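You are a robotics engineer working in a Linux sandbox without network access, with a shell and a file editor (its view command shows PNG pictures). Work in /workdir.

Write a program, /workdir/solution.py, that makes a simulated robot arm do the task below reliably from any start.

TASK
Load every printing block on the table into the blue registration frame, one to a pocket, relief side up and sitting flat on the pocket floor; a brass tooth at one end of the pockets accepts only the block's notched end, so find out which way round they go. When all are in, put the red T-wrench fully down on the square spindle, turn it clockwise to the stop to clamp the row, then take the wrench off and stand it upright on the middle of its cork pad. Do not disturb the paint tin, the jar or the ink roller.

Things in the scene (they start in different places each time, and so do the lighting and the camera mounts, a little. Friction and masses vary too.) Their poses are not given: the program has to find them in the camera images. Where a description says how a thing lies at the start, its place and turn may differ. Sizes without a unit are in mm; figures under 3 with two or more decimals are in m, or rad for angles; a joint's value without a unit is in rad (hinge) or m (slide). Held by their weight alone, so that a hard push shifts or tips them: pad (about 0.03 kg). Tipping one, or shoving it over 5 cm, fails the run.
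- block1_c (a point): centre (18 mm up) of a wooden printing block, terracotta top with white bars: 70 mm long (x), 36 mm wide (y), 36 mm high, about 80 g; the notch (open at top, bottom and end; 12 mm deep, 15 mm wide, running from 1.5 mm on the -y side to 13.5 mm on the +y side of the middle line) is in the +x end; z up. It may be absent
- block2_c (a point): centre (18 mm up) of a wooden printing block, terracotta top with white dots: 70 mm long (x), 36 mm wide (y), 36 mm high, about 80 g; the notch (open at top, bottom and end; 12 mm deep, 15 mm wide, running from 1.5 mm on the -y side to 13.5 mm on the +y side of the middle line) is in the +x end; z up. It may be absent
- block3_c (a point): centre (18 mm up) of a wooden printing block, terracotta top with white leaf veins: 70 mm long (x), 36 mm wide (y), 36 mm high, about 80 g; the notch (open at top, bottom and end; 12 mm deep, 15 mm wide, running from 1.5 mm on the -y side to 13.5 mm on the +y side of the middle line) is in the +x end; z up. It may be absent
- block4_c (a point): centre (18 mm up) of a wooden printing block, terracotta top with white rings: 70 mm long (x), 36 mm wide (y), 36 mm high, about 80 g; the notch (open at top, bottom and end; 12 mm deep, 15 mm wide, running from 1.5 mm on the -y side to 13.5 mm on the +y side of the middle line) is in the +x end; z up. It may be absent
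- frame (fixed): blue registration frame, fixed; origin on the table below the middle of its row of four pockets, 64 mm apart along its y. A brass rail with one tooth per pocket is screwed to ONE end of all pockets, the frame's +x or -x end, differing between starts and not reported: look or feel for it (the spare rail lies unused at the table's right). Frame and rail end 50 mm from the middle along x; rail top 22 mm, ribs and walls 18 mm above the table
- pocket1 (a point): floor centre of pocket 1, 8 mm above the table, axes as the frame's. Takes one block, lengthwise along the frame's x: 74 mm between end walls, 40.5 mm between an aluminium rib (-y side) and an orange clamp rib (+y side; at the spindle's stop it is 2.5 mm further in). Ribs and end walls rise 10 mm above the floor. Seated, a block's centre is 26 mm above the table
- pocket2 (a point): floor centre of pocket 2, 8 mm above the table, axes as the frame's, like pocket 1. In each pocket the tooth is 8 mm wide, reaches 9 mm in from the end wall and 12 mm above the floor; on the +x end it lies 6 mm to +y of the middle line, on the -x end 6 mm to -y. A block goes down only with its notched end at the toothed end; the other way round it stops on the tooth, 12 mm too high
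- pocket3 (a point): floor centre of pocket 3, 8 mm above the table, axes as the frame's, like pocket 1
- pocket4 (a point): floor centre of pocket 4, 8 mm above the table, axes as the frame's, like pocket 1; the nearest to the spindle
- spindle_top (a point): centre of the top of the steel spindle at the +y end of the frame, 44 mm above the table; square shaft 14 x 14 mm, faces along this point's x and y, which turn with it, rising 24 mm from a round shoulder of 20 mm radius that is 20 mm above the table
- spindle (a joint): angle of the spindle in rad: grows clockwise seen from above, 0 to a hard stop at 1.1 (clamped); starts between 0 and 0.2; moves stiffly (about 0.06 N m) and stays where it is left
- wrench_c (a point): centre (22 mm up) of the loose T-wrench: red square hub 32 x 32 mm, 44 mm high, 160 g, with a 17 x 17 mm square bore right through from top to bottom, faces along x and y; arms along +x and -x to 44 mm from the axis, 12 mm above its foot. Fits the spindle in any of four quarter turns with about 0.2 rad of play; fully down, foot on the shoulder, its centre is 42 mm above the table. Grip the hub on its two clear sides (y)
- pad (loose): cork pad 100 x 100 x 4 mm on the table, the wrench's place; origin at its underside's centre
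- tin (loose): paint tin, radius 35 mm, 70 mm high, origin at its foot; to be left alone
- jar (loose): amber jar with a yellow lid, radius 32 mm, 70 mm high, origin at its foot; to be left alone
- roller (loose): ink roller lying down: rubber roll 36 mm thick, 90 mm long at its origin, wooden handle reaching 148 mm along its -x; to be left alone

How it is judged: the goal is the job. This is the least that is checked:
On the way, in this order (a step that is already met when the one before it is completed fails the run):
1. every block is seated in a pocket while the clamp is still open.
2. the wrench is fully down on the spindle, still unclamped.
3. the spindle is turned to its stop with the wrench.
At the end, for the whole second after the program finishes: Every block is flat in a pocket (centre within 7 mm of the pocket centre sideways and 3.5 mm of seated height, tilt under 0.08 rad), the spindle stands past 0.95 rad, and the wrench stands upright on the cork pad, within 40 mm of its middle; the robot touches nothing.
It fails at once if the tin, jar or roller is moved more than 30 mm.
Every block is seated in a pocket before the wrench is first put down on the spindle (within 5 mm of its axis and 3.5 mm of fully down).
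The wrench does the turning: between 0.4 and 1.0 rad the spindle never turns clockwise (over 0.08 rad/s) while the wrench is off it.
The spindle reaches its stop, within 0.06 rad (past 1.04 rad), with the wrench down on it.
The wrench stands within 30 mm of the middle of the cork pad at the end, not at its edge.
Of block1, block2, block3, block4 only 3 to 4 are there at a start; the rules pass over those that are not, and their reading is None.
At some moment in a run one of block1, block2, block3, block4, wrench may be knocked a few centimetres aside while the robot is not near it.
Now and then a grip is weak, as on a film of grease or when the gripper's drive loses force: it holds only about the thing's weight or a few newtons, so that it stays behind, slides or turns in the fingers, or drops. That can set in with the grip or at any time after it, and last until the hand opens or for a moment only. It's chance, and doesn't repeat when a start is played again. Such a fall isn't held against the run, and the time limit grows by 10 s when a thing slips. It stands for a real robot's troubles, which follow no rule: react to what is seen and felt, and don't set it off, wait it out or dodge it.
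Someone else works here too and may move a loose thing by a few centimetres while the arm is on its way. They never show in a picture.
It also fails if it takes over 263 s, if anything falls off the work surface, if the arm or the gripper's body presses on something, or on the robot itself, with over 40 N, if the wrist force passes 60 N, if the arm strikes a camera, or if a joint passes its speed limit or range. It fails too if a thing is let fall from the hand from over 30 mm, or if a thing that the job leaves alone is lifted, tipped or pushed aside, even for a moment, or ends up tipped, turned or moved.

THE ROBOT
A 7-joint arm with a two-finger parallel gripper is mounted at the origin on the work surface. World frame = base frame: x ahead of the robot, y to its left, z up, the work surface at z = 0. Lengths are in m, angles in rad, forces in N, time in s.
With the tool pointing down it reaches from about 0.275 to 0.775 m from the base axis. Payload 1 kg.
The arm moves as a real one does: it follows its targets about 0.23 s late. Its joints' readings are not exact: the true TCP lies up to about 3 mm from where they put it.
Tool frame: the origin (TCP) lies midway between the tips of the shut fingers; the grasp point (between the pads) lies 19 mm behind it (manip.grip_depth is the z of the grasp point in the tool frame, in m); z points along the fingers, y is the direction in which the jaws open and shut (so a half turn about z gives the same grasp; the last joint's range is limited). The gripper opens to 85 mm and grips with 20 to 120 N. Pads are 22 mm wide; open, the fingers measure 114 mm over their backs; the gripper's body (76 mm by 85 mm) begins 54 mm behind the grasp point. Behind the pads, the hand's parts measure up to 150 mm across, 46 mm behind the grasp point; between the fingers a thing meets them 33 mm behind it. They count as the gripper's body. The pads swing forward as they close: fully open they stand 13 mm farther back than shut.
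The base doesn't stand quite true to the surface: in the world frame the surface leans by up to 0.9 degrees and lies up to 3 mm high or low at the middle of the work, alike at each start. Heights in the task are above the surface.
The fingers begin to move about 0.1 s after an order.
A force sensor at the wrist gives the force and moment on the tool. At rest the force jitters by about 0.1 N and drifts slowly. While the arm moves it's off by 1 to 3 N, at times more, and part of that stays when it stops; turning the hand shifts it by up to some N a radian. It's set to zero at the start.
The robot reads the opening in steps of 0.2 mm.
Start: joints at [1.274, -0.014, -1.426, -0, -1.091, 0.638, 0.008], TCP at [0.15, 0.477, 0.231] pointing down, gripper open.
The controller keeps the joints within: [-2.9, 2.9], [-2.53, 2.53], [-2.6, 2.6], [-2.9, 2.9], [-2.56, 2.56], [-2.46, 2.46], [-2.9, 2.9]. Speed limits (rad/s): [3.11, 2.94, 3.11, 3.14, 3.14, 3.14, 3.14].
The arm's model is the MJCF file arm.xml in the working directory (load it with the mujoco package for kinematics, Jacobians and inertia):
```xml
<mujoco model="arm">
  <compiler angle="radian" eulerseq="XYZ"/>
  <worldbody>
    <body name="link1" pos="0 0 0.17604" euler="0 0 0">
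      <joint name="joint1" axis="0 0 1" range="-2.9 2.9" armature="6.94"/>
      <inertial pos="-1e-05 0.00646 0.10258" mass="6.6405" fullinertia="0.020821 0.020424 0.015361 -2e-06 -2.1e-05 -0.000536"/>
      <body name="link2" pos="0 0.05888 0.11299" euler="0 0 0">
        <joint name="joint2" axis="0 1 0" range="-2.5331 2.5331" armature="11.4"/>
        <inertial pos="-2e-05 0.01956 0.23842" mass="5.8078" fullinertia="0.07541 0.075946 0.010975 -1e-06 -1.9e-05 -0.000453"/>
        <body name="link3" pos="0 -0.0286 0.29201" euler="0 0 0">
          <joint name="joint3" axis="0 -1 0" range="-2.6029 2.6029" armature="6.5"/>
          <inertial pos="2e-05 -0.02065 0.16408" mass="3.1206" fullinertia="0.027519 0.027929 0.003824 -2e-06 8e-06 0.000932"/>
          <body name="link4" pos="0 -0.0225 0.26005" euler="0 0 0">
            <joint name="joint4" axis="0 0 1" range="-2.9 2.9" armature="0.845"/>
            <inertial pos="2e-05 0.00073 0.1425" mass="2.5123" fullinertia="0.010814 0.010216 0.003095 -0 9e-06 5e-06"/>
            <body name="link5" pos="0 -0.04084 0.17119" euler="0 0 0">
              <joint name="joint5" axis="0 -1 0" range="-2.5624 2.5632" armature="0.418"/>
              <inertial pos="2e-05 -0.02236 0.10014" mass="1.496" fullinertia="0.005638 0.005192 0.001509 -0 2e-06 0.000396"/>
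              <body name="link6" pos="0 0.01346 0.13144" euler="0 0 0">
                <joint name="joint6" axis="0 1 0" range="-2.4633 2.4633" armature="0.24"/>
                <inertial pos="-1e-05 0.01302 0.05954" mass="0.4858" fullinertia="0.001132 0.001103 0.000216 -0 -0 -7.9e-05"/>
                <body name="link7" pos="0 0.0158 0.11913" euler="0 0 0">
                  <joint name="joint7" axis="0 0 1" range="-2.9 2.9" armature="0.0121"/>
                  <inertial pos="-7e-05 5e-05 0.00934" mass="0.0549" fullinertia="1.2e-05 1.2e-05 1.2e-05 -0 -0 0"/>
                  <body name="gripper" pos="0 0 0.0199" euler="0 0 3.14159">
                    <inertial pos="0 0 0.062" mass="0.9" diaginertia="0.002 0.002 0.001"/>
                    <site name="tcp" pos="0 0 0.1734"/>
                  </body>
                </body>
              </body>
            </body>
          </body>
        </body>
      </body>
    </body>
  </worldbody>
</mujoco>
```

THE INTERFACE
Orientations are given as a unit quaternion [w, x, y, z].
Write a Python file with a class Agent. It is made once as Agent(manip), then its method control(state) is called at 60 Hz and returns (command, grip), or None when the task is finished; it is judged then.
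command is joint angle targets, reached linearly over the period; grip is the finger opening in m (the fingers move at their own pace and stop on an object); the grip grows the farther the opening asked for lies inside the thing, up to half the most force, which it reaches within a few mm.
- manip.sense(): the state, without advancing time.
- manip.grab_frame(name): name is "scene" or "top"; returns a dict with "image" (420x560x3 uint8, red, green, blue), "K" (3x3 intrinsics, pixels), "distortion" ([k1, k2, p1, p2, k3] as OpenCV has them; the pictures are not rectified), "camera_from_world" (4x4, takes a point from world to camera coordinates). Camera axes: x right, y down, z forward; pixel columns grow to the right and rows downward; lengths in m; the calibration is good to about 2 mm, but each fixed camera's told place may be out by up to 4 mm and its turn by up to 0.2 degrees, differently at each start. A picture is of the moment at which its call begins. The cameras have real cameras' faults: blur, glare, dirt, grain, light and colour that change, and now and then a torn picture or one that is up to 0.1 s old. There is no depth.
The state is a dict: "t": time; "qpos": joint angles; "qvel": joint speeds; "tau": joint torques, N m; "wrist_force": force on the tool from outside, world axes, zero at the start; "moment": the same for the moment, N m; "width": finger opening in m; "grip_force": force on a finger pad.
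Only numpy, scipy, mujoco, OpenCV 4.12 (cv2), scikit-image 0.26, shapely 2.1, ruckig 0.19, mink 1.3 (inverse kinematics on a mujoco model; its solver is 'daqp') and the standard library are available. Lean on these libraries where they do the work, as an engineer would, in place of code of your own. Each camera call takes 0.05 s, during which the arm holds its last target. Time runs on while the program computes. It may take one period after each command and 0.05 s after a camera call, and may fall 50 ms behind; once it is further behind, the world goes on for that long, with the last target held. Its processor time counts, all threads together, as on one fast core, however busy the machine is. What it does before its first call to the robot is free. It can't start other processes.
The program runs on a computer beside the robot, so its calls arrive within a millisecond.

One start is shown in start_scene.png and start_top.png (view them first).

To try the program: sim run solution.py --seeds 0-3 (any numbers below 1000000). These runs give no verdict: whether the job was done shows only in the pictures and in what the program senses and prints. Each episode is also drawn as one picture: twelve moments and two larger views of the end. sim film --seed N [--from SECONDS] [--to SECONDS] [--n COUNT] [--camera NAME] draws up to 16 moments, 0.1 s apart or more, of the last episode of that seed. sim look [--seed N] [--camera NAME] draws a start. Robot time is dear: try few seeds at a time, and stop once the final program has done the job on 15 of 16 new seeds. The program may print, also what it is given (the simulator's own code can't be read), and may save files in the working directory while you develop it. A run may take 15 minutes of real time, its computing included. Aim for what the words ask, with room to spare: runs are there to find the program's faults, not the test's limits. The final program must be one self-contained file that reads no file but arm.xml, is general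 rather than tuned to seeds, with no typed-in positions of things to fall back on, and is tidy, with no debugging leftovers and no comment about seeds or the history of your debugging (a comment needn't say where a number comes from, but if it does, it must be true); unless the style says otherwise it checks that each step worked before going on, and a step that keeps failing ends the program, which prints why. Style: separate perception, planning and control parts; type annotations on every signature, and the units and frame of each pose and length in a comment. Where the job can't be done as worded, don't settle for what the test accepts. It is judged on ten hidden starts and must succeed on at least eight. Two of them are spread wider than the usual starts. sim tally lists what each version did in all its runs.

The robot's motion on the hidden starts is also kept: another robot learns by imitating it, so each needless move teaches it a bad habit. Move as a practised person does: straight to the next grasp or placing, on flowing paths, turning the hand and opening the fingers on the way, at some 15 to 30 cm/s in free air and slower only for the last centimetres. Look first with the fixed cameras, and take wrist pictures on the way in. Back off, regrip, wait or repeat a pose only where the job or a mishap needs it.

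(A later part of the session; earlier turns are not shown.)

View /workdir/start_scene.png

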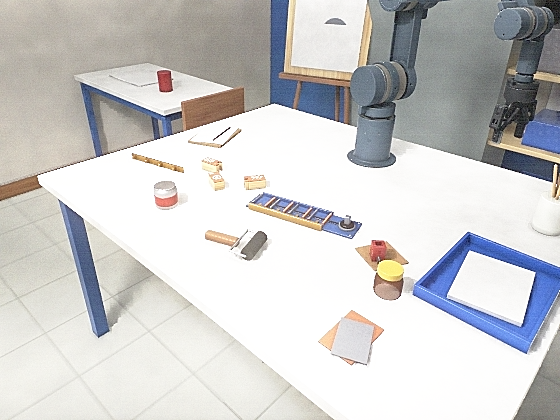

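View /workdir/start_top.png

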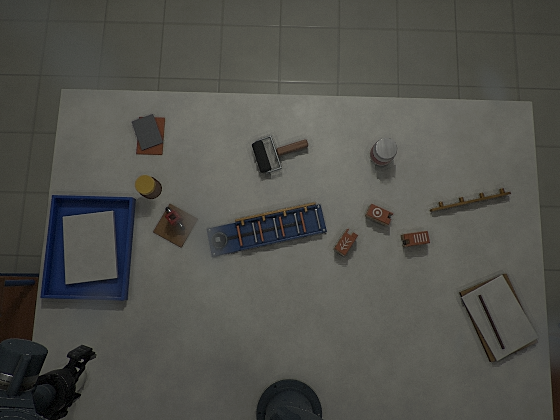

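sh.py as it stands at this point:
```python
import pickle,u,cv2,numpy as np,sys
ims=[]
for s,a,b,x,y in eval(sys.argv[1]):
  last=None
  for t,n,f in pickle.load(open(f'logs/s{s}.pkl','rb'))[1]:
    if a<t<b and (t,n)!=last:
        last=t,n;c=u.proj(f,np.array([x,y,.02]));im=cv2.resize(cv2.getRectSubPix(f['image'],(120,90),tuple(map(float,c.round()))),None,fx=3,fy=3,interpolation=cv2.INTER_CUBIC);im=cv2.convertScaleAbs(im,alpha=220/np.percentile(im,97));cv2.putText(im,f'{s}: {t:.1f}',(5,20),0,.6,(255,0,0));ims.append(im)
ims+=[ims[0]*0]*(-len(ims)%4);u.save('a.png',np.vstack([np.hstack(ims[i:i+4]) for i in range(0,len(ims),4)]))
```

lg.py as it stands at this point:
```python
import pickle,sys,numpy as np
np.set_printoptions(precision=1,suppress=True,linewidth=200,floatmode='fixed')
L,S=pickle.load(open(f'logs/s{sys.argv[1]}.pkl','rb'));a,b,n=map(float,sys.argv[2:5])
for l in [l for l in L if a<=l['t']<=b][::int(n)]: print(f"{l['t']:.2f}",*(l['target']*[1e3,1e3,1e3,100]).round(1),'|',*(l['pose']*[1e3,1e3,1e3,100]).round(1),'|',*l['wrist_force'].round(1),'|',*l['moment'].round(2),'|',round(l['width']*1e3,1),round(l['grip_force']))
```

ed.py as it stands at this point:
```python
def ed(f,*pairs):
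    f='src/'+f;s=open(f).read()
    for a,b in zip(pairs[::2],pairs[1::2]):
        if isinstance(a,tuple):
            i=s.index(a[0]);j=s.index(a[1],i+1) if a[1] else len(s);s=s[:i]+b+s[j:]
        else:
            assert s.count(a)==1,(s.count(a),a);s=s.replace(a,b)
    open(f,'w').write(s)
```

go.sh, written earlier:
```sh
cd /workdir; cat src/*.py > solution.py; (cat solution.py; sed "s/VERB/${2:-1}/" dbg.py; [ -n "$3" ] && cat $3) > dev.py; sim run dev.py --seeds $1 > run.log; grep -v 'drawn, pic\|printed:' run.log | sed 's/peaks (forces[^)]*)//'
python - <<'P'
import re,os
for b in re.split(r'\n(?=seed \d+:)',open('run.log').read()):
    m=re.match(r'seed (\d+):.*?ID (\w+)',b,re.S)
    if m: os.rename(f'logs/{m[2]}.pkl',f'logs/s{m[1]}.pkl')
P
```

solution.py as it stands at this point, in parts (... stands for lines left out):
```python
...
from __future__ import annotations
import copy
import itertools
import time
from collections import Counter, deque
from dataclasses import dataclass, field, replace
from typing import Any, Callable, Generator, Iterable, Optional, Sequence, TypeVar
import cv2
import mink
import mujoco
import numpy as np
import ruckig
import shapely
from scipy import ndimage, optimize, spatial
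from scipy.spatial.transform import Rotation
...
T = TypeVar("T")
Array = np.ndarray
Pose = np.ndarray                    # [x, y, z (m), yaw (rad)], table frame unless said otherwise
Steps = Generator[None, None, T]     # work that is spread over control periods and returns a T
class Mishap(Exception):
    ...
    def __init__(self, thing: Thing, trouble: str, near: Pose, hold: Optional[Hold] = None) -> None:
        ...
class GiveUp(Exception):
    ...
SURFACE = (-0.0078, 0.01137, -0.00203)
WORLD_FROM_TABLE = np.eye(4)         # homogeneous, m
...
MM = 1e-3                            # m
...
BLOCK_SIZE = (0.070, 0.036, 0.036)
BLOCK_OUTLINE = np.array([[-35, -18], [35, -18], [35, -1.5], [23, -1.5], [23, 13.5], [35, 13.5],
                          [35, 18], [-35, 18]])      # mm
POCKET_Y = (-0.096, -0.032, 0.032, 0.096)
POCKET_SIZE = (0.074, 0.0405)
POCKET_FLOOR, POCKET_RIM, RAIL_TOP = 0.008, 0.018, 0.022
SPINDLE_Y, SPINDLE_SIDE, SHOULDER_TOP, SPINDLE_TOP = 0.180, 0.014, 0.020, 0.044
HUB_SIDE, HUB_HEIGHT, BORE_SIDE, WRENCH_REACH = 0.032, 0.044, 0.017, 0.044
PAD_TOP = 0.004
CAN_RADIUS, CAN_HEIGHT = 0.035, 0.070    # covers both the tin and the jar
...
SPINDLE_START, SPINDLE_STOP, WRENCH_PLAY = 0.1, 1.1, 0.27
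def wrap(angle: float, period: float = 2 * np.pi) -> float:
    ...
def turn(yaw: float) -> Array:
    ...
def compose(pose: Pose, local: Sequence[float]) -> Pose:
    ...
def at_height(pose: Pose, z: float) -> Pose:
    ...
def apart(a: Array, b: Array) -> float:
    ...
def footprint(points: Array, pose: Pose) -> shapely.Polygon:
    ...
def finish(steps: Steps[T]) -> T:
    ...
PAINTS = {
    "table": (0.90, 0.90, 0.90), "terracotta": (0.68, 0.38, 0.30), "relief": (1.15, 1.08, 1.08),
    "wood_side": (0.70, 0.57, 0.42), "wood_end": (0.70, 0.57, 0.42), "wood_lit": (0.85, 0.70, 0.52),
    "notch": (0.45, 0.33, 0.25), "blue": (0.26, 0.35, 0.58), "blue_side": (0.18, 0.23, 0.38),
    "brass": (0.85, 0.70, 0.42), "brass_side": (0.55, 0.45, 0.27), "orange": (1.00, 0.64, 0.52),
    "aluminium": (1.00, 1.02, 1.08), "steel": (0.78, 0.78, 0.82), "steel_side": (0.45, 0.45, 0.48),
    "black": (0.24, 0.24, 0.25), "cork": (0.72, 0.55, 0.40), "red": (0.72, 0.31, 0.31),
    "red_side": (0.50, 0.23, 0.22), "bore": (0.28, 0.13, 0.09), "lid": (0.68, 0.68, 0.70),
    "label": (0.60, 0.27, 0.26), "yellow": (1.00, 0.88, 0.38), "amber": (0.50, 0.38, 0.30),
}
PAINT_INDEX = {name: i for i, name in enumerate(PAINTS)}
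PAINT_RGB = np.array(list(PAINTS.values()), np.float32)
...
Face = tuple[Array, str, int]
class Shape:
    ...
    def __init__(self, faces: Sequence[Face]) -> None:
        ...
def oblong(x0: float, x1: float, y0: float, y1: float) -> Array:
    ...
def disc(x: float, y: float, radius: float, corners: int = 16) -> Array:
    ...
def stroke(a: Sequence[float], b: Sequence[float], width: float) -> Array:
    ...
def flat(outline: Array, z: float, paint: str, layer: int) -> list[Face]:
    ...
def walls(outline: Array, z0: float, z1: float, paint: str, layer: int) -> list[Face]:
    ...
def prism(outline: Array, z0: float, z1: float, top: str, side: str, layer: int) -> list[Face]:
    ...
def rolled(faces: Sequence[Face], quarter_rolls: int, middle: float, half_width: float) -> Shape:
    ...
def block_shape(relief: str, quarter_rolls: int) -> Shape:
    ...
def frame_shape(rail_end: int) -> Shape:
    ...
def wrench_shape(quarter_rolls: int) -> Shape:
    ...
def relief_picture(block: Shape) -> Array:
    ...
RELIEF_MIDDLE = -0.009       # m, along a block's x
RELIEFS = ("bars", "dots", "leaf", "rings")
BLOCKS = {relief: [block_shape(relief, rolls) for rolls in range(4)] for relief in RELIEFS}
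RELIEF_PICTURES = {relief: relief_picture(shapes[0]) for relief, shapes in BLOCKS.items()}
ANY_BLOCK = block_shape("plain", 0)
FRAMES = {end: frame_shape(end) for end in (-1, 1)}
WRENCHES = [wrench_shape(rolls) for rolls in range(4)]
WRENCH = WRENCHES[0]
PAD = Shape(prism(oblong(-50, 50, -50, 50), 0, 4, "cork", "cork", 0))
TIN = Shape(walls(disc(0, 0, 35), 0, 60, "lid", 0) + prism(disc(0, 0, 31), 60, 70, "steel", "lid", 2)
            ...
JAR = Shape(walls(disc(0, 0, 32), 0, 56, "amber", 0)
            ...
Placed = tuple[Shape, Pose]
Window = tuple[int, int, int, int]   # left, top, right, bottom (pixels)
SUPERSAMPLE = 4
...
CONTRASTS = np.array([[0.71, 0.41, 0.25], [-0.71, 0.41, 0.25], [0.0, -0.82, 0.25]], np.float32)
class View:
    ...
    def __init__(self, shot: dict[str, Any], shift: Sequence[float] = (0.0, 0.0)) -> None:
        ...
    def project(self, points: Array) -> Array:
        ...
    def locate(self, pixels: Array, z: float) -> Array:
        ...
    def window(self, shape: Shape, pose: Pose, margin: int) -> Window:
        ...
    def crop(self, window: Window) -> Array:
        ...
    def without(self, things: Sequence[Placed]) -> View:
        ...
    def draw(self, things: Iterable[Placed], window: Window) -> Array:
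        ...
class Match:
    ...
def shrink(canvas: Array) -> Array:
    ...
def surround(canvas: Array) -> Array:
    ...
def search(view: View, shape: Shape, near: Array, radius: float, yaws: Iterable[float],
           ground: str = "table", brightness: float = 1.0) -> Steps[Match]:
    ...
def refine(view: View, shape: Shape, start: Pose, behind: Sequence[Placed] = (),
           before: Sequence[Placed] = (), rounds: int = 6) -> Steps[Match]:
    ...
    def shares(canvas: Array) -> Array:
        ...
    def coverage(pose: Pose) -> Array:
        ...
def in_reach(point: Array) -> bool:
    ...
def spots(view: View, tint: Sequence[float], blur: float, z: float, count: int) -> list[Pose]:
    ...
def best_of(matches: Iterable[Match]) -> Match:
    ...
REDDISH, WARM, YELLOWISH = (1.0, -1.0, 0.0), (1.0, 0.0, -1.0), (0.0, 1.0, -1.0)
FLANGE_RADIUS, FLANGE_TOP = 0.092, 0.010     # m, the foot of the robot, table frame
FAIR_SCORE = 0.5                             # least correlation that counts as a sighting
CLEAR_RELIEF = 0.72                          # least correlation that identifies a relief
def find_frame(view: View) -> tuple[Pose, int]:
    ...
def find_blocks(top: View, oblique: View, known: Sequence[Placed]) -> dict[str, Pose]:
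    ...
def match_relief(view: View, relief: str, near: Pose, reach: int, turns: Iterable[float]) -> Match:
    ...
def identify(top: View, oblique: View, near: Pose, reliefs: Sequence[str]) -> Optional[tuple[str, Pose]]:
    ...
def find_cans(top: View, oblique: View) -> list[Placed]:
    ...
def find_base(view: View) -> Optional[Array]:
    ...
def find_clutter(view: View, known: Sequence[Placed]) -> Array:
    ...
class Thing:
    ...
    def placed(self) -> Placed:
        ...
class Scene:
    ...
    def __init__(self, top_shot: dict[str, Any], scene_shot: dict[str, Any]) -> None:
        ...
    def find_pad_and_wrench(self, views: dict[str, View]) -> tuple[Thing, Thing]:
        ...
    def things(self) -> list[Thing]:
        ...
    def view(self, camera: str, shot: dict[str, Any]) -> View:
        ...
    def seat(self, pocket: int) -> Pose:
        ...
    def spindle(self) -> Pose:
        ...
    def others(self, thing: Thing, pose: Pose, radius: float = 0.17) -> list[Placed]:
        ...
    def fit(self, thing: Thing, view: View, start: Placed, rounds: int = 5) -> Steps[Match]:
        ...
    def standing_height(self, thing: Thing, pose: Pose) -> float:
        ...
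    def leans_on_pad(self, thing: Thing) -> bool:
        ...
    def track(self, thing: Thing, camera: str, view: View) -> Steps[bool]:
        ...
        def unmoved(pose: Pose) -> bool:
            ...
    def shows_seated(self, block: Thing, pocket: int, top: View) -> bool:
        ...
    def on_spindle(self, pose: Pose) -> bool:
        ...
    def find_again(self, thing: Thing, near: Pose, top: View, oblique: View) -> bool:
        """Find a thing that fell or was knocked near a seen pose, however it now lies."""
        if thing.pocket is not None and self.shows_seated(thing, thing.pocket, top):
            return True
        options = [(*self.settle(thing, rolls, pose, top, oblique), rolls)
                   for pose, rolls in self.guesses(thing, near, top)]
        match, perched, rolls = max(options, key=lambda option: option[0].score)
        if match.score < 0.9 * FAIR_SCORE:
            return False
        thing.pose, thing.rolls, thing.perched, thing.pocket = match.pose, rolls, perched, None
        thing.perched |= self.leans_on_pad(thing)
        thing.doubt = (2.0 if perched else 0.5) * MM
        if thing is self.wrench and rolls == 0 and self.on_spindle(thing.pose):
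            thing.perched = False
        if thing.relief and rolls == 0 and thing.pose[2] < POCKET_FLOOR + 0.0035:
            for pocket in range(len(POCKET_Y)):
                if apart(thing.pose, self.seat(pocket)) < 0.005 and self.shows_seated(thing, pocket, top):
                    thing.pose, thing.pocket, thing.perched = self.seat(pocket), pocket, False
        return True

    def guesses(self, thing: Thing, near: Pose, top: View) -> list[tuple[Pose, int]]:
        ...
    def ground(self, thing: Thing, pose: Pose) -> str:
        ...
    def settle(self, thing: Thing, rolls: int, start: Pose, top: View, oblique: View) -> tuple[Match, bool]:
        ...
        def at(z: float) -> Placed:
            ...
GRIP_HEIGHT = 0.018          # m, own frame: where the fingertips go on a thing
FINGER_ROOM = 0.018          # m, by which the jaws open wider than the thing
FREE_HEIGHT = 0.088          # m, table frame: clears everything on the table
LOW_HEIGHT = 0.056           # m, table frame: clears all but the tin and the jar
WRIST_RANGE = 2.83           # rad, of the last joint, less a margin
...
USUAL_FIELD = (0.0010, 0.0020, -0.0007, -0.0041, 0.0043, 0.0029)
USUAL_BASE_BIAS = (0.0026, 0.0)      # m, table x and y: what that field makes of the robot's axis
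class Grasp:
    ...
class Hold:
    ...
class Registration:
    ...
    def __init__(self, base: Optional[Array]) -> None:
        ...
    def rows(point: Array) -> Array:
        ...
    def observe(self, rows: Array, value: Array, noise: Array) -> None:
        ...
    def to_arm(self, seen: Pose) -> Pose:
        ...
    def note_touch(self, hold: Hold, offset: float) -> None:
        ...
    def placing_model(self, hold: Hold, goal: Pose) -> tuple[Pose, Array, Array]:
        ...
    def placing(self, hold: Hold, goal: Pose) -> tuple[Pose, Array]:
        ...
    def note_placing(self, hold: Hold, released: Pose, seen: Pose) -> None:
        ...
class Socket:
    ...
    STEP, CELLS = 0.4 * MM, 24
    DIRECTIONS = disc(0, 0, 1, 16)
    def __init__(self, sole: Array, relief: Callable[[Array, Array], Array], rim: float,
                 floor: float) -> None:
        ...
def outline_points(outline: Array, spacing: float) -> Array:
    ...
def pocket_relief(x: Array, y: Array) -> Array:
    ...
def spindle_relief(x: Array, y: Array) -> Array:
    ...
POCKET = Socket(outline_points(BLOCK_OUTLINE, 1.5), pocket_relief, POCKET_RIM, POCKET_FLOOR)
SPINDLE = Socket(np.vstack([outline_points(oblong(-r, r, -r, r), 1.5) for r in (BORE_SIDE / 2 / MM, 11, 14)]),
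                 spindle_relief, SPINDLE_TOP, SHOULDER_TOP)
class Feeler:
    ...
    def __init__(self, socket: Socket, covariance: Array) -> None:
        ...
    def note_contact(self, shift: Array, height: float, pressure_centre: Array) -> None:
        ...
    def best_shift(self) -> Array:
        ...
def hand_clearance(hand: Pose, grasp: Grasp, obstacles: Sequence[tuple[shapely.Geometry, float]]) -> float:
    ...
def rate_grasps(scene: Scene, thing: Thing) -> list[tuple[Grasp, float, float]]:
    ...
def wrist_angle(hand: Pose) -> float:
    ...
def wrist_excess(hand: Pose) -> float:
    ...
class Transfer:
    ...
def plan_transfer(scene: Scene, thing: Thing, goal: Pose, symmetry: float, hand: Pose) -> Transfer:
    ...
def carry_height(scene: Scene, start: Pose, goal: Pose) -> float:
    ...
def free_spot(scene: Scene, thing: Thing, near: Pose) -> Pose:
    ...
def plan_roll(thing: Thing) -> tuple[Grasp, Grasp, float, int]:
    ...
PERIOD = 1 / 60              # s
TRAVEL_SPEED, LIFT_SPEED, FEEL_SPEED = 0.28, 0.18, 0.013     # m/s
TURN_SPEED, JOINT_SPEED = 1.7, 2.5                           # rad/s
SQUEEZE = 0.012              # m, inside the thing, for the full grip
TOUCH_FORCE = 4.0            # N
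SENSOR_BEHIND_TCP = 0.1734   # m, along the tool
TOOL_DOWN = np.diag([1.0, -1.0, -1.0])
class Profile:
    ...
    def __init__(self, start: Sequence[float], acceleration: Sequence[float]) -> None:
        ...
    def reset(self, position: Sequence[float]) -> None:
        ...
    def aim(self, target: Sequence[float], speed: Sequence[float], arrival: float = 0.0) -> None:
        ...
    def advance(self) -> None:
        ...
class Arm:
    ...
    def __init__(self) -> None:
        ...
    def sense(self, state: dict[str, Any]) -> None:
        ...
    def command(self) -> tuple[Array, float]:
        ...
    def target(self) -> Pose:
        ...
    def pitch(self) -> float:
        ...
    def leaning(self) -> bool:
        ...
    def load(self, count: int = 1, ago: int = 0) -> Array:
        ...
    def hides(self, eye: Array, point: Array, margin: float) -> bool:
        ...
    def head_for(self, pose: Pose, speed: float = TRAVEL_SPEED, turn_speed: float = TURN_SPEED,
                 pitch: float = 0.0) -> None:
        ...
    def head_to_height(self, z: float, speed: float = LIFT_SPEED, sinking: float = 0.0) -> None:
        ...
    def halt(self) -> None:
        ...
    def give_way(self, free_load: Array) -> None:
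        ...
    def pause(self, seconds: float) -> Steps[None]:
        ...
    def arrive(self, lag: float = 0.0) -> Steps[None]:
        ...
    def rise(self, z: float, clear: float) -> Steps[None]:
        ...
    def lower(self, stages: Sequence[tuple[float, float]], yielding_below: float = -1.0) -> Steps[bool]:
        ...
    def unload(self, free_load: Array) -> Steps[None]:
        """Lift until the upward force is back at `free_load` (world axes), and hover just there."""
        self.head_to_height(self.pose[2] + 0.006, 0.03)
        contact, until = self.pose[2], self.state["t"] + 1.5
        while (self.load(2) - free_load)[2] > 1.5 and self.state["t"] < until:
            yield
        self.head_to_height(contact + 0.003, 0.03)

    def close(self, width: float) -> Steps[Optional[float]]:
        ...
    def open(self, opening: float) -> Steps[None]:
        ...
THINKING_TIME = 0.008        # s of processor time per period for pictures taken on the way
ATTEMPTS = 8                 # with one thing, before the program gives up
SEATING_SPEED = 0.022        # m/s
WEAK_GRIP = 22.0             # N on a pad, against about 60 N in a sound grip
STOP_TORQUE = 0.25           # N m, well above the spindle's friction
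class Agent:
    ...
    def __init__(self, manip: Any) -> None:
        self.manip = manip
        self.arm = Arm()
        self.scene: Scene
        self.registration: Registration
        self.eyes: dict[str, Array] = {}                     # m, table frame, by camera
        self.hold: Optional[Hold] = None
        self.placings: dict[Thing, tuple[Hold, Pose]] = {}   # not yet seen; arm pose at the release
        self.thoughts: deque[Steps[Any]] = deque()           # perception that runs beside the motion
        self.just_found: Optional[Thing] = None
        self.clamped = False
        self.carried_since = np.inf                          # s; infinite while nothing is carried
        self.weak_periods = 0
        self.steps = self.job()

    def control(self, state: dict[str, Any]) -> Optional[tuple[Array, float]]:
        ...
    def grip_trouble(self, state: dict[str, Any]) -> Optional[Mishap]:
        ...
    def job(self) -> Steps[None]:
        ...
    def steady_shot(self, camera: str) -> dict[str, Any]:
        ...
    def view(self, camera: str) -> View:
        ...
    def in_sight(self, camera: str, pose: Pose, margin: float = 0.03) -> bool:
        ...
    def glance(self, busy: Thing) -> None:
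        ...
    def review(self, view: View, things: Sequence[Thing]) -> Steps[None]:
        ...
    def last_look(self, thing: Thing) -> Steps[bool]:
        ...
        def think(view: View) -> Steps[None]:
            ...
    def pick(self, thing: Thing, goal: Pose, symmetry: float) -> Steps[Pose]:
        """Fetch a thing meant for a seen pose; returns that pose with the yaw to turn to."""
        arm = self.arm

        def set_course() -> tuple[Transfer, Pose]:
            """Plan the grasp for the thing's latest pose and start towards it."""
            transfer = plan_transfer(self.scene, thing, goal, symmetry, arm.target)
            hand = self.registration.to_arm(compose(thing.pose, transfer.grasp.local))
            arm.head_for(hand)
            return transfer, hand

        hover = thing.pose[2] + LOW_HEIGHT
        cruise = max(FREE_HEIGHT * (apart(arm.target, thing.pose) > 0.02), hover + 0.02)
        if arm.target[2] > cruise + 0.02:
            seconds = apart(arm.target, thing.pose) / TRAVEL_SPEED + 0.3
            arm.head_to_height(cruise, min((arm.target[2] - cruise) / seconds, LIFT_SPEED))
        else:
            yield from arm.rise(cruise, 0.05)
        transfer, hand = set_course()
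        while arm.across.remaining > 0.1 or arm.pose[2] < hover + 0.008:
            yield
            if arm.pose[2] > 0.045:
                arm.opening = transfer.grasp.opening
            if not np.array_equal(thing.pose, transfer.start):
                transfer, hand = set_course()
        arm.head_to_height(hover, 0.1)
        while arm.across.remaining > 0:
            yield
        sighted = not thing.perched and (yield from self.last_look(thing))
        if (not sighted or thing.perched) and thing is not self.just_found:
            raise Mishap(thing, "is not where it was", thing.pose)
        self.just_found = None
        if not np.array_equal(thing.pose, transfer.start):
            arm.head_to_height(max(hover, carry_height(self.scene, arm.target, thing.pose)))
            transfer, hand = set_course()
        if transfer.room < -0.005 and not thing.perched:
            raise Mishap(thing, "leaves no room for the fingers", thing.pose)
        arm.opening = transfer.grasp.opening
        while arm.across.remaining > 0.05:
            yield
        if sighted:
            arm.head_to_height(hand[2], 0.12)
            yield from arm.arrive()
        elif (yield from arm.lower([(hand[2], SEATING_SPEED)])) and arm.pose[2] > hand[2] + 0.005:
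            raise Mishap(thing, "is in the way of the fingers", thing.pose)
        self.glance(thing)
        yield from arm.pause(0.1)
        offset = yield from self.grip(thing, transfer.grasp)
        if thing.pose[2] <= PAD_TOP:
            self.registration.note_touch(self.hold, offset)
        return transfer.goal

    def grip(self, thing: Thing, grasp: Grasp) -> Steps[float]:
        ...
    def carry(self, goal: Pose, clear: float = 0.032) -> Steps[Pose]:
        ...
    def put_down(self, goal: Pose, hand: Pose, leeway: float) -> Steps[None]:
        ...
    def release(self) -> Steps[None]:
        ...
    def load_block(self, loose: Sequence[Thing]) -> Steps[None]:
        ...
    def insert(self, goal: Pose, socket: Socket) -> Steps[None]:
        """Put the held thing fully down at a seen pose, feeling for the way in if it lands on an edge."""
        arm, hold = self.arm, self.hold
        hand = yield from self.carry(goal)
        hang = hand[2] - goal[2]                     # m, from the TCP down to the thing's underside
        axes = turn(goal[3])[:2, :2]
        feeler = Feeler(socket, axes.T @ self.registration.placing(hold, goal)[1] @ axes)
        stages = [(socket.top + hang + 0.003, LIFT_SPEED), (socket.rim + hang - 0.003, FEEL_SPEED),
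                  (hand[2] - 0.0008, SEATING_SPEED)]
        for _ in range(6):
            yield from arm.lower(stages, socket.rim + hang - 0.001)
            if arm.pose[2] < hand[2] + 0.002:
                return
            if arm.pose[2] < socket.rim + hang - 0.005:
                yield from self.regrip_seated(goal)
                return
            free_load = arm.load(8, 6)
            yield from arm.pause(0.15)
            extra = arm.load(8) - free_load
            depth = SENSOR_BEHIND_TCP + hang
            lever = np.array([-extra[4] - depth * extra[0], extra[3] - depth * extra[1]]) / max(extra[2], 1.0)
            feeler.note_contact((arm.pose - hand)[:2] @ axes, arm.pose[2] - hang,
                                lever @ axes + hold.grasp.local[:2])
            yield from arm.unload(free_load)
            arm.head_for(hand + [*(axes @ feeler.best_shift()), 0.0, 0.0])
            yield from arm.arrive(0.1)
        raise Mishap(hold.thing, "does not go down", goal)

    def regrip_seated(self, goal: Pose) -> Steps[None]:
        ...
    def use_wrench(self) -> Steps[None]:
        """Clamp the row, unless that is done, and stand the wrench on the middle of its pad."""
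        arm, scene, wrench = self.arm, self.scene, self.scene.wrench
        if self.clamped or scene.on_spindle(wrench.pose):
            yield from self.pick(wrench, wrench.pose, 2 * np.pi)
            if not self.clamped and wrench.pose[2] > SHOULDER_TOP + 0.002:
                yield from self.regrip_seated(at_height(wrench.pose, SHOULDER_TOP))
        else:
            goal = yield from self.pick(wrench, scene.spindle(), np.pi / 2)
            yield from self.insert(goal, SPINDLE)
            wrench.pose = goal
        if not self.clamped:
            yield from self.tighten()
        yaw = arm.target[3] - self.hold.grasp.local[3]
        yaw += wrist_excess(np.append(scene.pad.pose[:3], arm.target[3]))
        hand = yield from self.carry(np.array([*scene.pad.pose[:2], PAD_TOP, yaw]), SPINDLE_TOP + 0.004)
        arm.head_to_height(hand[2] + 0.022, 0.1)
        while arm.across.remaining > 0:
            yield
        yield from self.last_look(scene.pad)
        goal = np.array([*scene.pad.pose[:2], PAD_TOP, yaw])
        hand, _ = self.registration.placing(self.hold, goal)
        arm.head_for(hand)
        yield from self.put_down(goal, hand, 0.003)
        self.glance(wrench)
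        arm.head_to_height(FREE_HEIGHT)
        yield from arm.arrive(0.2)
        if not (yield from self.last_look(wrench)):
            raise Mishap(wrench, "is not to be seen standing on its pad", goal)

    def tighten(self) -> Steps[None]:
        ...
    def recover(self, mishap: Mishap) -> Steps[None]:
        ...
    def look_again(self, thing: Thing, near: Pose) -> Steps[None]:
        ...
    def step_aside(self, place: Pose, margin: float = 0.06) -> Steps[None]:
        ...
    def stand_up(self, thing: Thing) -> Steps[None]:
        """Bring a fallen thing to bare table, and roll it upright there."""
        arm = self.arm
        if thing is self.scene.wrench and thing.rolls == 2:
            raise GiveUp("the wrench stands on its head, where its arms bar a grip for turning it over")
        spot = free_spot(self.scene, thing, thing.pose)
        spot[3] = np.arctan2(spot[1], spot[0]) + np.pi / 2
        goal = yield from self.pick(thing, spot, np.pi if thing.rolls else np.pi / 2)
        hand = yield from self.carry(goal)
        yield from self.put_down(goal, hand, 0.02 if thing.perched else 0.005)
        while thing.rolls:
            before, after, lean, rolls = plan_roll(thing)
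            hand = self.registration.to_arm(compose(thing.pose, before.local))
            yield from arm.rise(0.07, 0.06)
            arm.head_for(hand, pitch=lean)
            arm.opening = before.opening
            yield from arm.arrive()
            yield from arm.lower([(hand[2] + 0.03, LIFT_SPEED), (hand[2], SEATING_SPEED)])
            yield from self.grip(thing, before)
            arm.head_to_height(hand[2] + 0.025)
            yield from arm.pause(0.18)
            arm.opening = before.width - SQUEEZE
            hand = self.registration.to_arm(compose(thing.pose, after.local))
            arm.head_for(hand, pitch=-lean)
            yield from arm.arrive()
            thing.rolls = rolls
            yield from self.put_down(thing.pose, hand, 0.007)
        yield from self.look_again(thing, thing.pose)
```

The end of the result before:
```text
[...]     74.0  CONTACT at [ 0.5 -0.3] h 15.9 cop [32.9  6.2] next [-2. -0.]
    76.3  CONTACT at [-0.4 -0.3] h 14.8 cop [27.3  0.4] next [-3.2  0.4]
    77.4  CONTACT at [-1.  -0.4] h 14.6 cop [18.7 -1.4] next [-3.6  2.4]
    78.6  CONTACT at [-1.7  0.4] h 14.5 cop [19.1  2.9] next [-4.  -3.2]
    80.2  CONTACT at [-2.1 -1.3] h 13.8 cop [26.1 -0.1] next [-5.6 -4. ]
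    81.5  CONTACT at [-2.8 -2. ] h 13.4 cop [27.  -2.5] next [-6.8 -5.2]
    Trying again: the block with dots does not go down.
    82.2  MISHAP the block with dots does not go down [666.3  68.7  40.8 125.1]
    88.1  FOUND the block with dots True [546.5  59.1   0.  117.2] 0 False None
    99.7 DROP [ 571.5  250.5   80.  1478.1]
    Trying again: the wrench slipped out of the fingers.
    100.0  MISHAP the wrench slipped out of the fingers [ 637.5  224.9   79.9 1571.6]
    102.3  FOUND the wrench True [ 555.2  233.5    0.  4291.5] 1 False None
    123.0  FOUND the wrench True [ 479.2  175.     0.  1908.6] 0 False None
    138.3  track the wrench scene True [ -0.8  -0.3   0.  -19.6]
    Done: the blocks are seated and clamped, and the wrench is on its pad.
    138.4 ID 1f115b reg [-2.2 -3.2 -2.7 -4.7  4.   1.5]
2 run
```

```bash
cd /workdir; cp logs/s9.pkl logs/drop9.pkl; python sh.py "[(9,48,49.5,.64,.03),(9,39,39.6,.64,.0),(21,17,18,.66,-.07),(21,102,103,.55,.23)]"; python lg.py 21 70.2 77.5 9
```

View /workdir/a.png

```text
70.21 654.3 -124.3 67.5 11.5 | 654.6 -123.0 86.7 11.6 | 0.7 -0.5 0.0 | 0.0 0.01 0.0 | 47.0 0
70.36 654.3 -124.3 51.2 11.5 | 655.4 -123.6 79.6 11.7 | 0.2 -0.0 0.4 | 0.01 0.01 0.0 | 47.0 0
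70.51 654.3 -124.3 33.5 11.5 | 654.7 -123.9 62.5 11.6 | 0.3 -0.1 0.4 | 0.01 0.02 0.0 | 47.0 0
70.66 654.3 -124.3 25.6 11.5 | 653.9 -124.1 43.6 11.6 | 0.3 0.5 -0.5 | 0.0 0.02 0.0 | 47.0 0
70.86 654.3 -124.3 25.5 11.5 | 653.3 -124.1 28.2 11.6 | 0.3 0.1 -0.1 | 0.01 0.02 -0.0 | 47.0 0
71.01 654.3 -124.3 25.5 11.5 | 654.4 -124.3 26.8 11.5 | 0.4 -0.7 0.4 | 0.01 0.02 -0.0 | 42.5 0
71.16 654.3 -124.3 26.3 11.5 | 654.8 -124.4 26.9 11.5 | -3.1 -1.1 16.2 | -0.13 0.61 0.01 | 36.0 45
71.31 654.3 -124.3 40.5 11.5 | 654.8 -124.4 26.9 11.5 | -3.2 -1.1 16.5 | -0.13 0.61 0.0 | 36.0 45
71.46 654.3 -124.3 66.7 11.5 | 653.9 -124.3 27.8 11.5 | 0.7 -0.4 -1.5 | -0.02 -0.05 0.01 | 35.3 58
71.61 654.7 -118.0 81.8 11.6 | 650.5 -123.7 44.5 11.5 | 0.9 -0.7 -1.7 | 0.01 0.04 -0.0 | 35.3 58
71.76 656.5 -94.5 82.8 11.6 | 655.7 -123.6 71.7 11.3 | 0.1 -0.4 0.4 | -0.07 -0.0 0.01 | 35.3 58
71.91 659.5 -55.6 82.8 11.8 | 657.3 -108.1 81.3 11.2 | 0.2 -0.7 0.3 | -0.06 0.04 0.01 | 35.3 58
72.06 662.8 -13.7 82.8 11.9 | 661.2 -76.1 84.4 11.6 | 0.2 -0.2 -2.1 | -0.02 0.01 0.0 | 35.3 58
72.21 665.9 27.6 82.8 12.1 | 663.9 -36.6 84.9 11.9 | -0.9 -1.5 -0.5 | 0.01 0.0 0.02 | 35.3 58
72.36 668.3 58.2 82.8 12.2 | 663.9 4.6 85.3 12.1 | 0.6 -0.9 -0.5 | 0.02 0.02 0.01 | 35.3 58
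72.51 669.3 71.0 81.4 12.3 | 665.9 40.7 86.7 12.4 | -0.5 0.6 -0.8 | 0.05 0.01 0.01 | 35.3 58
72.66 669.3 71.8 67.3 12.3 | 668.4 62.7 85.1 12.5 | 0.6 1.6 0.0 | 0.07 0.01 0.01 | 35.3 58
72.81 669.3 71.8 53.6 12.3 | 669.2 69.8 76.9 12.3 | -0.1 -0.2 -0.4 | 0.03 0.05 0.0 | 35.3 58
72.96 669.3 71.8 50.9 12.3 | 670.8 70.7 63.7 12.1 | 0.4 0.5 -1.1 | 0.0 0.01 -0.0 | 35.3 58
73.11 669.3 71.8 48.9 12.3 | 668.7 71.1 53.7 12.1 | 0.1 -0.3 -1.0 | 0.01 0.02 0.01 | 35.3 58
73.26 669.3 71.8 47.0 12.3 | 669.5 71.5 51.1 12.2 | -0.1 0.2 -1.1 | 0.0 0.02 0.0 | 35.3 58
73.41 669.3 71.8 45.0 12.3 | 669.7 71.8 48.9 12.2 | 0.6 -0.2 -0.5 | 0.01 0.02 -0.0 | 35.3 58
73.56 669.3 71.8 43.1 12.3 | 669.4 71.8 46.5 12.2 | 0.3 -0.0 -0.8 | 0.01 0.01 0.0 | 35.3 58
73.71 669.3 71.8 41.1 12.3 | 669.4 71.8 44.3 12.3 | 0.4 -0.3 -0.5 | 0.0 0.02 0.01 | 35.3 58
73.86 669.3 71.8 42.7 12.3 | 669.7 71.6 43.0 12.3 | -1.6 -2.2 6.7 | -0.31 0.16 -0.03 | 35.3 59
74.01 669.3 71.8 42.7 12.3 | 669.9 71.5 42.7 12.2 | -1.8 -2.1 8.7 | -0.33 0.12 -0.06 | 35.3 60
74.16 669.3 71.8 46.3 12.3 | 669.8 71.6 42.7 12.2 | -1.8 -2.2 8.4 | -0.33 0.12 -0.07 | 35.3 60
74.31 669.3 71.8 48.7 12.3 | 669.8 71.6 42.7 12.2 | -1.5 -2.2 8.8 | -0.33 0.12 -0.06 | 35.3 60
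74.46 669.3 71.8 48.7 12.3 | 669.9 71.6 42.7 12.2 | -1.7 -2.0 8.5 | -0.33 0.12 -0.06 | 35.3 60
74.61 669.3 71.8 48.7 12.3 | 669.8 71.6 42.7 12.2 | -0.4 -1.9 7.5 | -0.3 -0.15 -0.05 | 35.3 59
74.76 669.3 71.8 48.7 12.3 | 669.8 71.6 42.7 12.2 | 0.1 -1.9 7.3 | -0.3 -0.2 -0.06 | 35.3 59
74.91 669.3 71.8 48.7 12.3 | 669.8 71.6 42.7 12.2 | 0.1 -1.9 7.5 | -0.3 -0.22 -0.06 | 35.3 59
75.06 669.3 71.8 48.7 12.3 | 669.8 71.6 42.7 12.2 | -0.0 -2.1 7.4 | -0.29 -0.21 -0.06 | 35.3 59
75.21 669.3 71.8 48.7 12.3 | 669.8 71.6 42.7 12.2 | 0.1 -2.0 7.4 | -0.3 -0.2 -0.07 | 35.3 59
75.36 669.3 71.8 48.7 12.3 | 669.8 71.6 42.7 12.2 | 0.2 -1.7 7.5 | -0.31 -0.22 -0.05 | 35.3 59
75.51 669.3 71.8 48.6 12.3 | 669.8 71.6 42.7 12.2 | 0.0 -1.8 7.3 | -0.3 -0.21 -0.07 | 35.3 59
75.66 667.4 71.6 45.8 12.3 | 669.8 71.6 42.7 12.2 | 0.2 -1.9 7.5 | -0.3 -0.22 -0.06 | 35.3 59
75.81 667.3 71.6 45.7 12.3 | 669.8 71.6 42.7 12.2 | 1.0 -1.8 6.3 | -0.28 -0.34 -0.06 | 35.3 59
75.96 667.3 71.6 44.3 12.3 | 669.5 71.5 42.4 12.2 | 0.8 -2.2 8.8 | -0.34 -0.37 -0.06 | 35.3 59
76.11 667.3 71.6 42.3 12.3 | 669.2 71.5 42.0 12.2 | -0.8 -2.4 11.8 | -0.43 -0.14 -0.09 | 35.3 60
76.26 667.3 71.6 41.4 12.3 | 669.0 71.5 41.6 12.2 | -3.3 -3.0 16.4 | -0.53 0.19 -0.1 | 35.3 61
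76.41 667.3 71.6 44.0 12.3 | 668.8 71.4 41.3 12.2 | -4.7 -2.7 19.2 | -0.36 0.41 -0.06 | 35.3 61
76.56 667.3 71.6 47.5 12.3 | 668.8 71.4 41.3 12.2 | -4.6 -2.7 19.1 | -0.37 0.39 -0.06 | 35.3 61
76.71 667.3 71.6 47.6 12.3 | 669.2 71.5 42.0 12.2 | 0.8 -1.2 10.0 | -0.19 -0.49 -0.05 | 35.3 60
76.86 666.1 71.8 44.9 12.3 | 669.2 71.4 42.3 12.2 | 1.8 -1.7 7.3 | -0.31 -0.61 -0.06 | 35.3 59
77.01 666.1 71.8 44.6 12.3 | 668.9 71.4 42.4 12.2 | 1.0 -1.8 7.8 | -0.27 -0.41 -0.05 | 35.3 59
77.16 666.1 71.8 43.4 12.3 | 668.6 71.4 41.9 12.2 | -0.1 -2.0 11.2 | -0.31 -0.36 -0.06 | 35.3 60
77.31 666.1 71.8 41.2 12.3 | 668.5 71.3 41.6 12.2 | -1.2 -2.3 14.2 | -0.39 -0.14 -0.07 | 35.3 60
77.46 666.1 71.8 41.9 12.3 | 668.2 71.3 41.1 12.2 | -3.0 -3.2 18.5 | -0.49 0.14 -0.06 | 35.3 61
```

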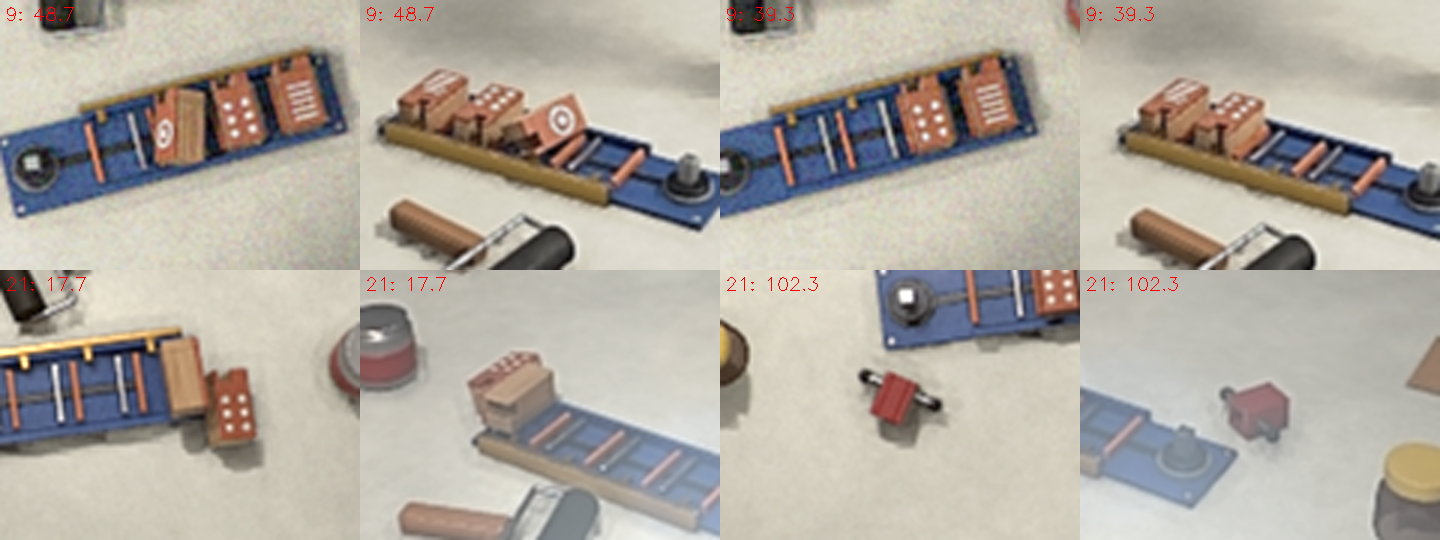

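```bash
cd /workdir; export OMP_NUM_THREADS=1; python - <<'E'
from ed import ed
ed('d_scene.py','if match.score < 0.9 * FAIR_SCORE:','if match.score < (0.5 if perched else 0.9) * FAIR_SCORE:      # a leaning thing fits its shape less well')
ed('f_ctl.py','self.pose[2] + 0.006, 0.03)','self.pose[2] + 0.016, 0.025)','contact + 0.003, 0.03)','contact + 0.003, 0.08)')
ed('g_job.py','for _ in range(6):\n            yield from arm.lower(stages','for attempt in range(6):\n            yield from arm.lower(stages','socket.rim + hang - 0.005:','socket.rim + hang - (0.0028 if attempt else 0.005):',
'''        hover = thing.pose[2] + LOW_HEIGHT
''','''        self.picks[thing] += 1
        if self.picks[thing] > ATTEMPTS:
            raise GiveUp(f"{thing.name} is still out of place after being fetched {ATTEMPTS} times")
        perched, hover = thing.perched, thing.pose[2] + LOW_HEIGHT
''','''        sighted = not thing.perched and (yield from self.last_look(thing))
        if (not sighted or thing.perched) and thing is not self.just_found:''','''        sighted = not (perched and thing.pose[2] > 0) and (yield from self.last_look(thing))
        if (not sighted or thing.perched > perched) and thing is not self.just_found:''',
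'        self.clamped = False\n','        self.picks: Counter[Thing] = Counter()\n        self.clamped = False\n',
'''        self.glance(wrench)
        arm.head_to_height(FREE_HEIGHT)
        yield from arm.arrive(0.2)
''','''        arm.head_to_height(FREE_HEIGHT)
        yield from arm.arrive(0.1)
        self.glance(wrench)
''','''        yield from self.put_down(goal, hand, 0.02 if thing.perched else 0.005)
        while thing.rolls:''','''        level = not thing.perched
        yield from self.put_down(goal, hand, 0.005 if level else 0.02)
        while level and thing.rolls:''','if thing is self.scene.wrench and thing.rolls == 2:','if thing is self.scene.wrench and thing.rolls == 2 and not thing.perched:',
'if thing.pose[2] <= PAD_TOP:','if thing.pose[2] <= PAD_TOP and not thing.perched and not thing.rolls:')
E
cat src/*.py > solution.py; cat > t10.py <<'E'
from solution import *
import pickle,u
np.set_printoptions(precision=1,suppress=True)
L,S=pickle.load(open(f'logs/drop9.pkl','rb'));sc=Scene(S[0][2],S[3][2]);B={b.relief:b for b in sc.blocks}
for p,r in enumerate(('bars','dots')): B[r].pose,B[r].pocket=sc.seat(p),p
_s=Scene.settle
def st(s,t,r,*a): m=_s(s,t,r,*a);print('   ',r,m[0].pose*1e3,round(m[0].score,2));return m
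Scene.settle=st;t=B['rings']
print(sc.find_again(t,np.array([.64,.028,.08,0]),View(S[-4][2]),sc.view('scene',S[-1][2])),t.pose*1e3,t.rolls,t.perched,sc.seat(2)*1e3)
lay=Rotation.from_euler('x',np.pi/2);RO=Shape([(lay.apply(c)+[0,0,18],p,0) for c,p,_ in prism(disc(0,0,18),-45,45,'black','black',0)+flat(disc(0,0,18)[::-1],-45,'black',0)]);o=[]
for i in range(24):
    v=View(u.load(i));F,e=find_frame(v);m=finish(search(v.without([(FRAMES[e],F)]),RO,np.array([.8,.08,0]),.1,np.pi/2+np.arange(-8,9)*.08));c=((RO.corners@turn(m.pose[3]).T+m.pose[:3])-F[:3])@turn(F[3]);o.append(round(c[:,0].min()*1e3))
print(sorted(o))
E
python t10.py; cat > inj_sp.py <<'E'

_cmd=Arm.command
hook(_A,'tighten',lambda s:G.setdefault('tt',s.arm.state['t']) and None,True)
def cmd(s):
    q,g=_cmd(s);a=G['a'];t=s.state['t']
    if a.hold and t>G.get('tt',999)+.9 and 'h1' not in G: G['h1']=a.hold
    if a.hold and a.clamped and t>a.carried_since and 'h2' not in G: G['h2']=a.hold
    if a.hold and a.hold is G.get('h1'): g=.039
    if a.hold and a.hold is G.get('h2'): g=.033
    return q,g
Arm.command=cmd
E
bash go.sh 12 0 inj_sp.py; bash go.sh 0,17,18,19,20,22,23 0 | grep -v "MISHAP\|track the wrench scene True \[ *-\?[01]\."
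```

```text
    0 [644.8  36.3  10.  221.6] 0.4
    0 [ 641.2   33.3   10.  3231.7] 0.27
    1 [643.9  34.4  12.  187.1] 0.42
    1 [ 642.5   34.3   18.  3323.9] 0.39
    2 [642.6  36.3  10.  362.7] 0.43
    2 [ 640.8   34.3   18.  3232.5] 0.43
    3 [642.9  34.2  18.  182.1] 0.4
    3 [ 642.2   34.2   18.  3326.9] 0.41
True [ 640.8   34.3   18.  3232.5] 2 True [644.5  34.4   8.  234.2]
[74, 75, 78, 78, 79, 82, 87, 88, 97, 108, 113, 126, 127, 134, 135, 141, 143, 154, 172, 181, 182, 215, 229, 247]
seed 12: ran (55.43 s, 2.83 s of it while the program computed)
  : {'wrist_N': 22.77, 'joint_speed': 0.49}; upsets: ['block2 knocked at 17.7 s']
    29.9  CONTACT at [-0.3  0. ] h 43.0 cop [ 3.8 -5.9] next [ 0.8 -0.4]
    30.9  CONTACT at [ 1.  -1.4] h 44.0 cop [-12.1  -0. ] next [-1.2 -1.6]
    Trying again: the wrench slipped out of the fingers.
    34.5  MISHAP the wrench slipped out of the fingers [594.2 318.6  38.7 923.7]
    36.5  track the wrench scene True [ -0.6  -0.9   0.  -20.5]
    Trying again: the wrench is not between the fingers.
    37.6  MISHAP the wrench is not between the fingers [ 592.8  319.6   38.4 1538.8]
    40.1  FOUND the wrench True [ 594.6  317.5   20.  1033.1] 0 False None
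    43.9  track the wrench scene True [ -1.1   0.1   0.  -22.8]
    Trying again: the wrench is loose in the fingers.
    47.5  MISHAP the wrench is loose in the fingers [590.  317.7  40.2 430.2]
    48.2  track the wrench scene True [ 0.3  0.   0.  31.1]
    54.0  track the wrench scene True [  1.2  -0.    0.  -39. ]
    Done: the blocks are seated and clamped, and the wrench is on its pad.
    54.1 ID e4be75 reg [ 0.  -0.8 -1.7 -8.6  7.9  1.2]
1 run
seed 0: ran (44.98 s, 1.23 s of it while the program computed)
  : {'wrist_N': 16.93, 'joint_speed': 0.48}
    6.8  track the wrench top False [0. 0. 0. 0.]
    11.0  track the wrench top False [0. 0. 0. 0.]
    13.4  track the wrench top False [0. 0. 0. 0.]
    17.3  track the wrench top False [0. 0. 0. 0.]
    19.8  track the wrench top False [0. 0. 0. 0.]
    23.7  track the wrench top False [0. 0. 0. 0.]
    26.3  track the wrench top False [0. 0. 0. 0.]
    Done: the blocks are seated and clamped, and the wrench is on its pad.
    43.6 ID 18d3d1 reg [-2.4 -0.3 -0.9 -4.4  4.7  3.1]
seed 17: ran (44.95 s, 1.23 s of it while the program computed)
  : {'wrist_N': 20.77, 'joint_speed': 0.3}; upsets: ['block4 knocked at 38.8 s']
    Done: the blocks are seated and clamped, and the wrench is on its pad.
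    43.6 ID 463f05 reg [ 5.1 -3.3 -0.1 -2.4  2.3  3.2]
seed 18: ran (66.04 s, 1.18 s of it while the program computed)
  : {'wrist_N': 21.31, 'joint_speed': 0.51}; upsets: ['block3 knocked at 7.5 s', 'block1 was moved 35 mm at 15.8 s']
    9.0  track the block with leaf top True [-24.2 -39.5   0.    7.1]
    16.7  track the block with bars scene True [29.9 16.5  0.  14. ]
    25.1  track the block with leaf scene True [   9.2   10.8    0.  -776.6]
    Trying again: the block with leaf is not between the fingers.
    32.4  FOUND the block with leaf True [ 433.8 -446.1    0.  3228.3] 0 False None
    35.7  track the block with leaf scene True [   8.2   10.4    0.  -659. ]
    Trying again: the block with leaf is not between the fingers.
    41.1  FOUND the block with leaf True [ 427.  -443.     0.  3203.2] 0 False None
    44.1  track the block with leaf scene True [ 3.6  5.4  0.  38.8]
    49.6  CONTACT at [0.1 0. ] h 18.0 cop [33.8 -6.2] next [-3.2 -0. ]
    Done: the blocks are seated and clamped, and the wrench is on its pad.
    64.6 ID dbb1a1 reg [-0.1 -0.2  0.2 -2.3  3.2  4.5]
seed 19: ran (53.48 s, 0.99 s of it while the program computed)
  : {'wrist_N': 21.64, 'joint_speed': 0.51}; upsets: ['wrench knocked at 11.9 s']
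    8.3  CONTACT at [0.2 0.2] h 17.7 cop [ 3.4 13.6] next [-1.6 -2.4]
    13.9  track the wrench top True [-33.8 -16.4   0.   34.2]
    24.6  CONTACT at [ 0.2 -0. ] h 16.5 cop [ 6.8 14.5] next [-0.4 -2.4]
    25.5  CONTACT at [-0. -2.] h 17.7 cop [-29.    0.6] next [ 3.6 -2.4]
    Trying again: the block with bars is loose in the fingers.
    32.7  track the block with bars scene True [ -2.3   2.6   0.  -30.9]
    Done: the blocks are seated and clamped, and the wrench is on its pad.
    52.1 ID 0b3761 reg [-1.8 -1.8  0.1  1.2  0.8  3.3]
seed 20: ran (47.71 s, 0.94 s of it while the program computed)
  : {'wrist_N': 21.18, 'joint_speed': 0.46}; upsets: ['block1 was moved 26 mm at 3.7 s']
    8.7  track the block with bars top True [-21.3  15.9   0.   -1.8]
    23.3  CONTACT at [ 0.2 -0.1] h 18.0 cop [33.9 -2.2] next [-2.4 -0. ]
    Done: the blocks are seated and clamped, and the wrench is on its pad.
    46.4 ID 97c1d1 reg [ 0.9  4.7 -2.9 -2.6  2.2  1.1]
seed 22: ran (52.82 s, 1.08 s of it while the program computed)
  : {'wrist_N': 24.09, 'joint_speed': 0.59}
    16.0  CONTACT at [ 0.8 -0.2] h 13.8 cop [-30.1  -1.9] next [ 3.6 -0. ]
    17.3  CONTACT at [ 2.8 -0.1] h 21.1 cop [28.1 -4.8] next [ 4.  -3.2]
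    18.7  CONTACT at [ 4.8 -3.8] h 24.0 cop [-18.5  -0.2] next [ 8.8 -6.4]
    20.2  CONTACT at [ 8.7 -6.4] h 25.6 cop [33.3 -8.5] next [-0.  -0.8]
    Done: the blocks are seated and clamped, and the wrench is on its pad.
    51.5 ID 02d303 reg [ 1.9  2.6 -1.8 -6.1  5.8  1.3]
seed 23: ran (48.6 s, 1.38 s of it while the program computed)
  : {'wrist_N': 18.44, 'joint_speed': 0.48}; upsets: ['block1 was moved 27 mm at 4.3 s', 'block4 knocked at 34.0 s']
    11.1  track the block with bars scene True [21.9 17.5  0.  28.6]
    Trying again: the wrench is loose in the fingers.
    Done: the blocks are seated and clamped, and the wrench is on its pad.
    47.2 ID ee26d4 reg [ 1.4  4.  -0.7 -5.3  6.   3.4]
7 run
```

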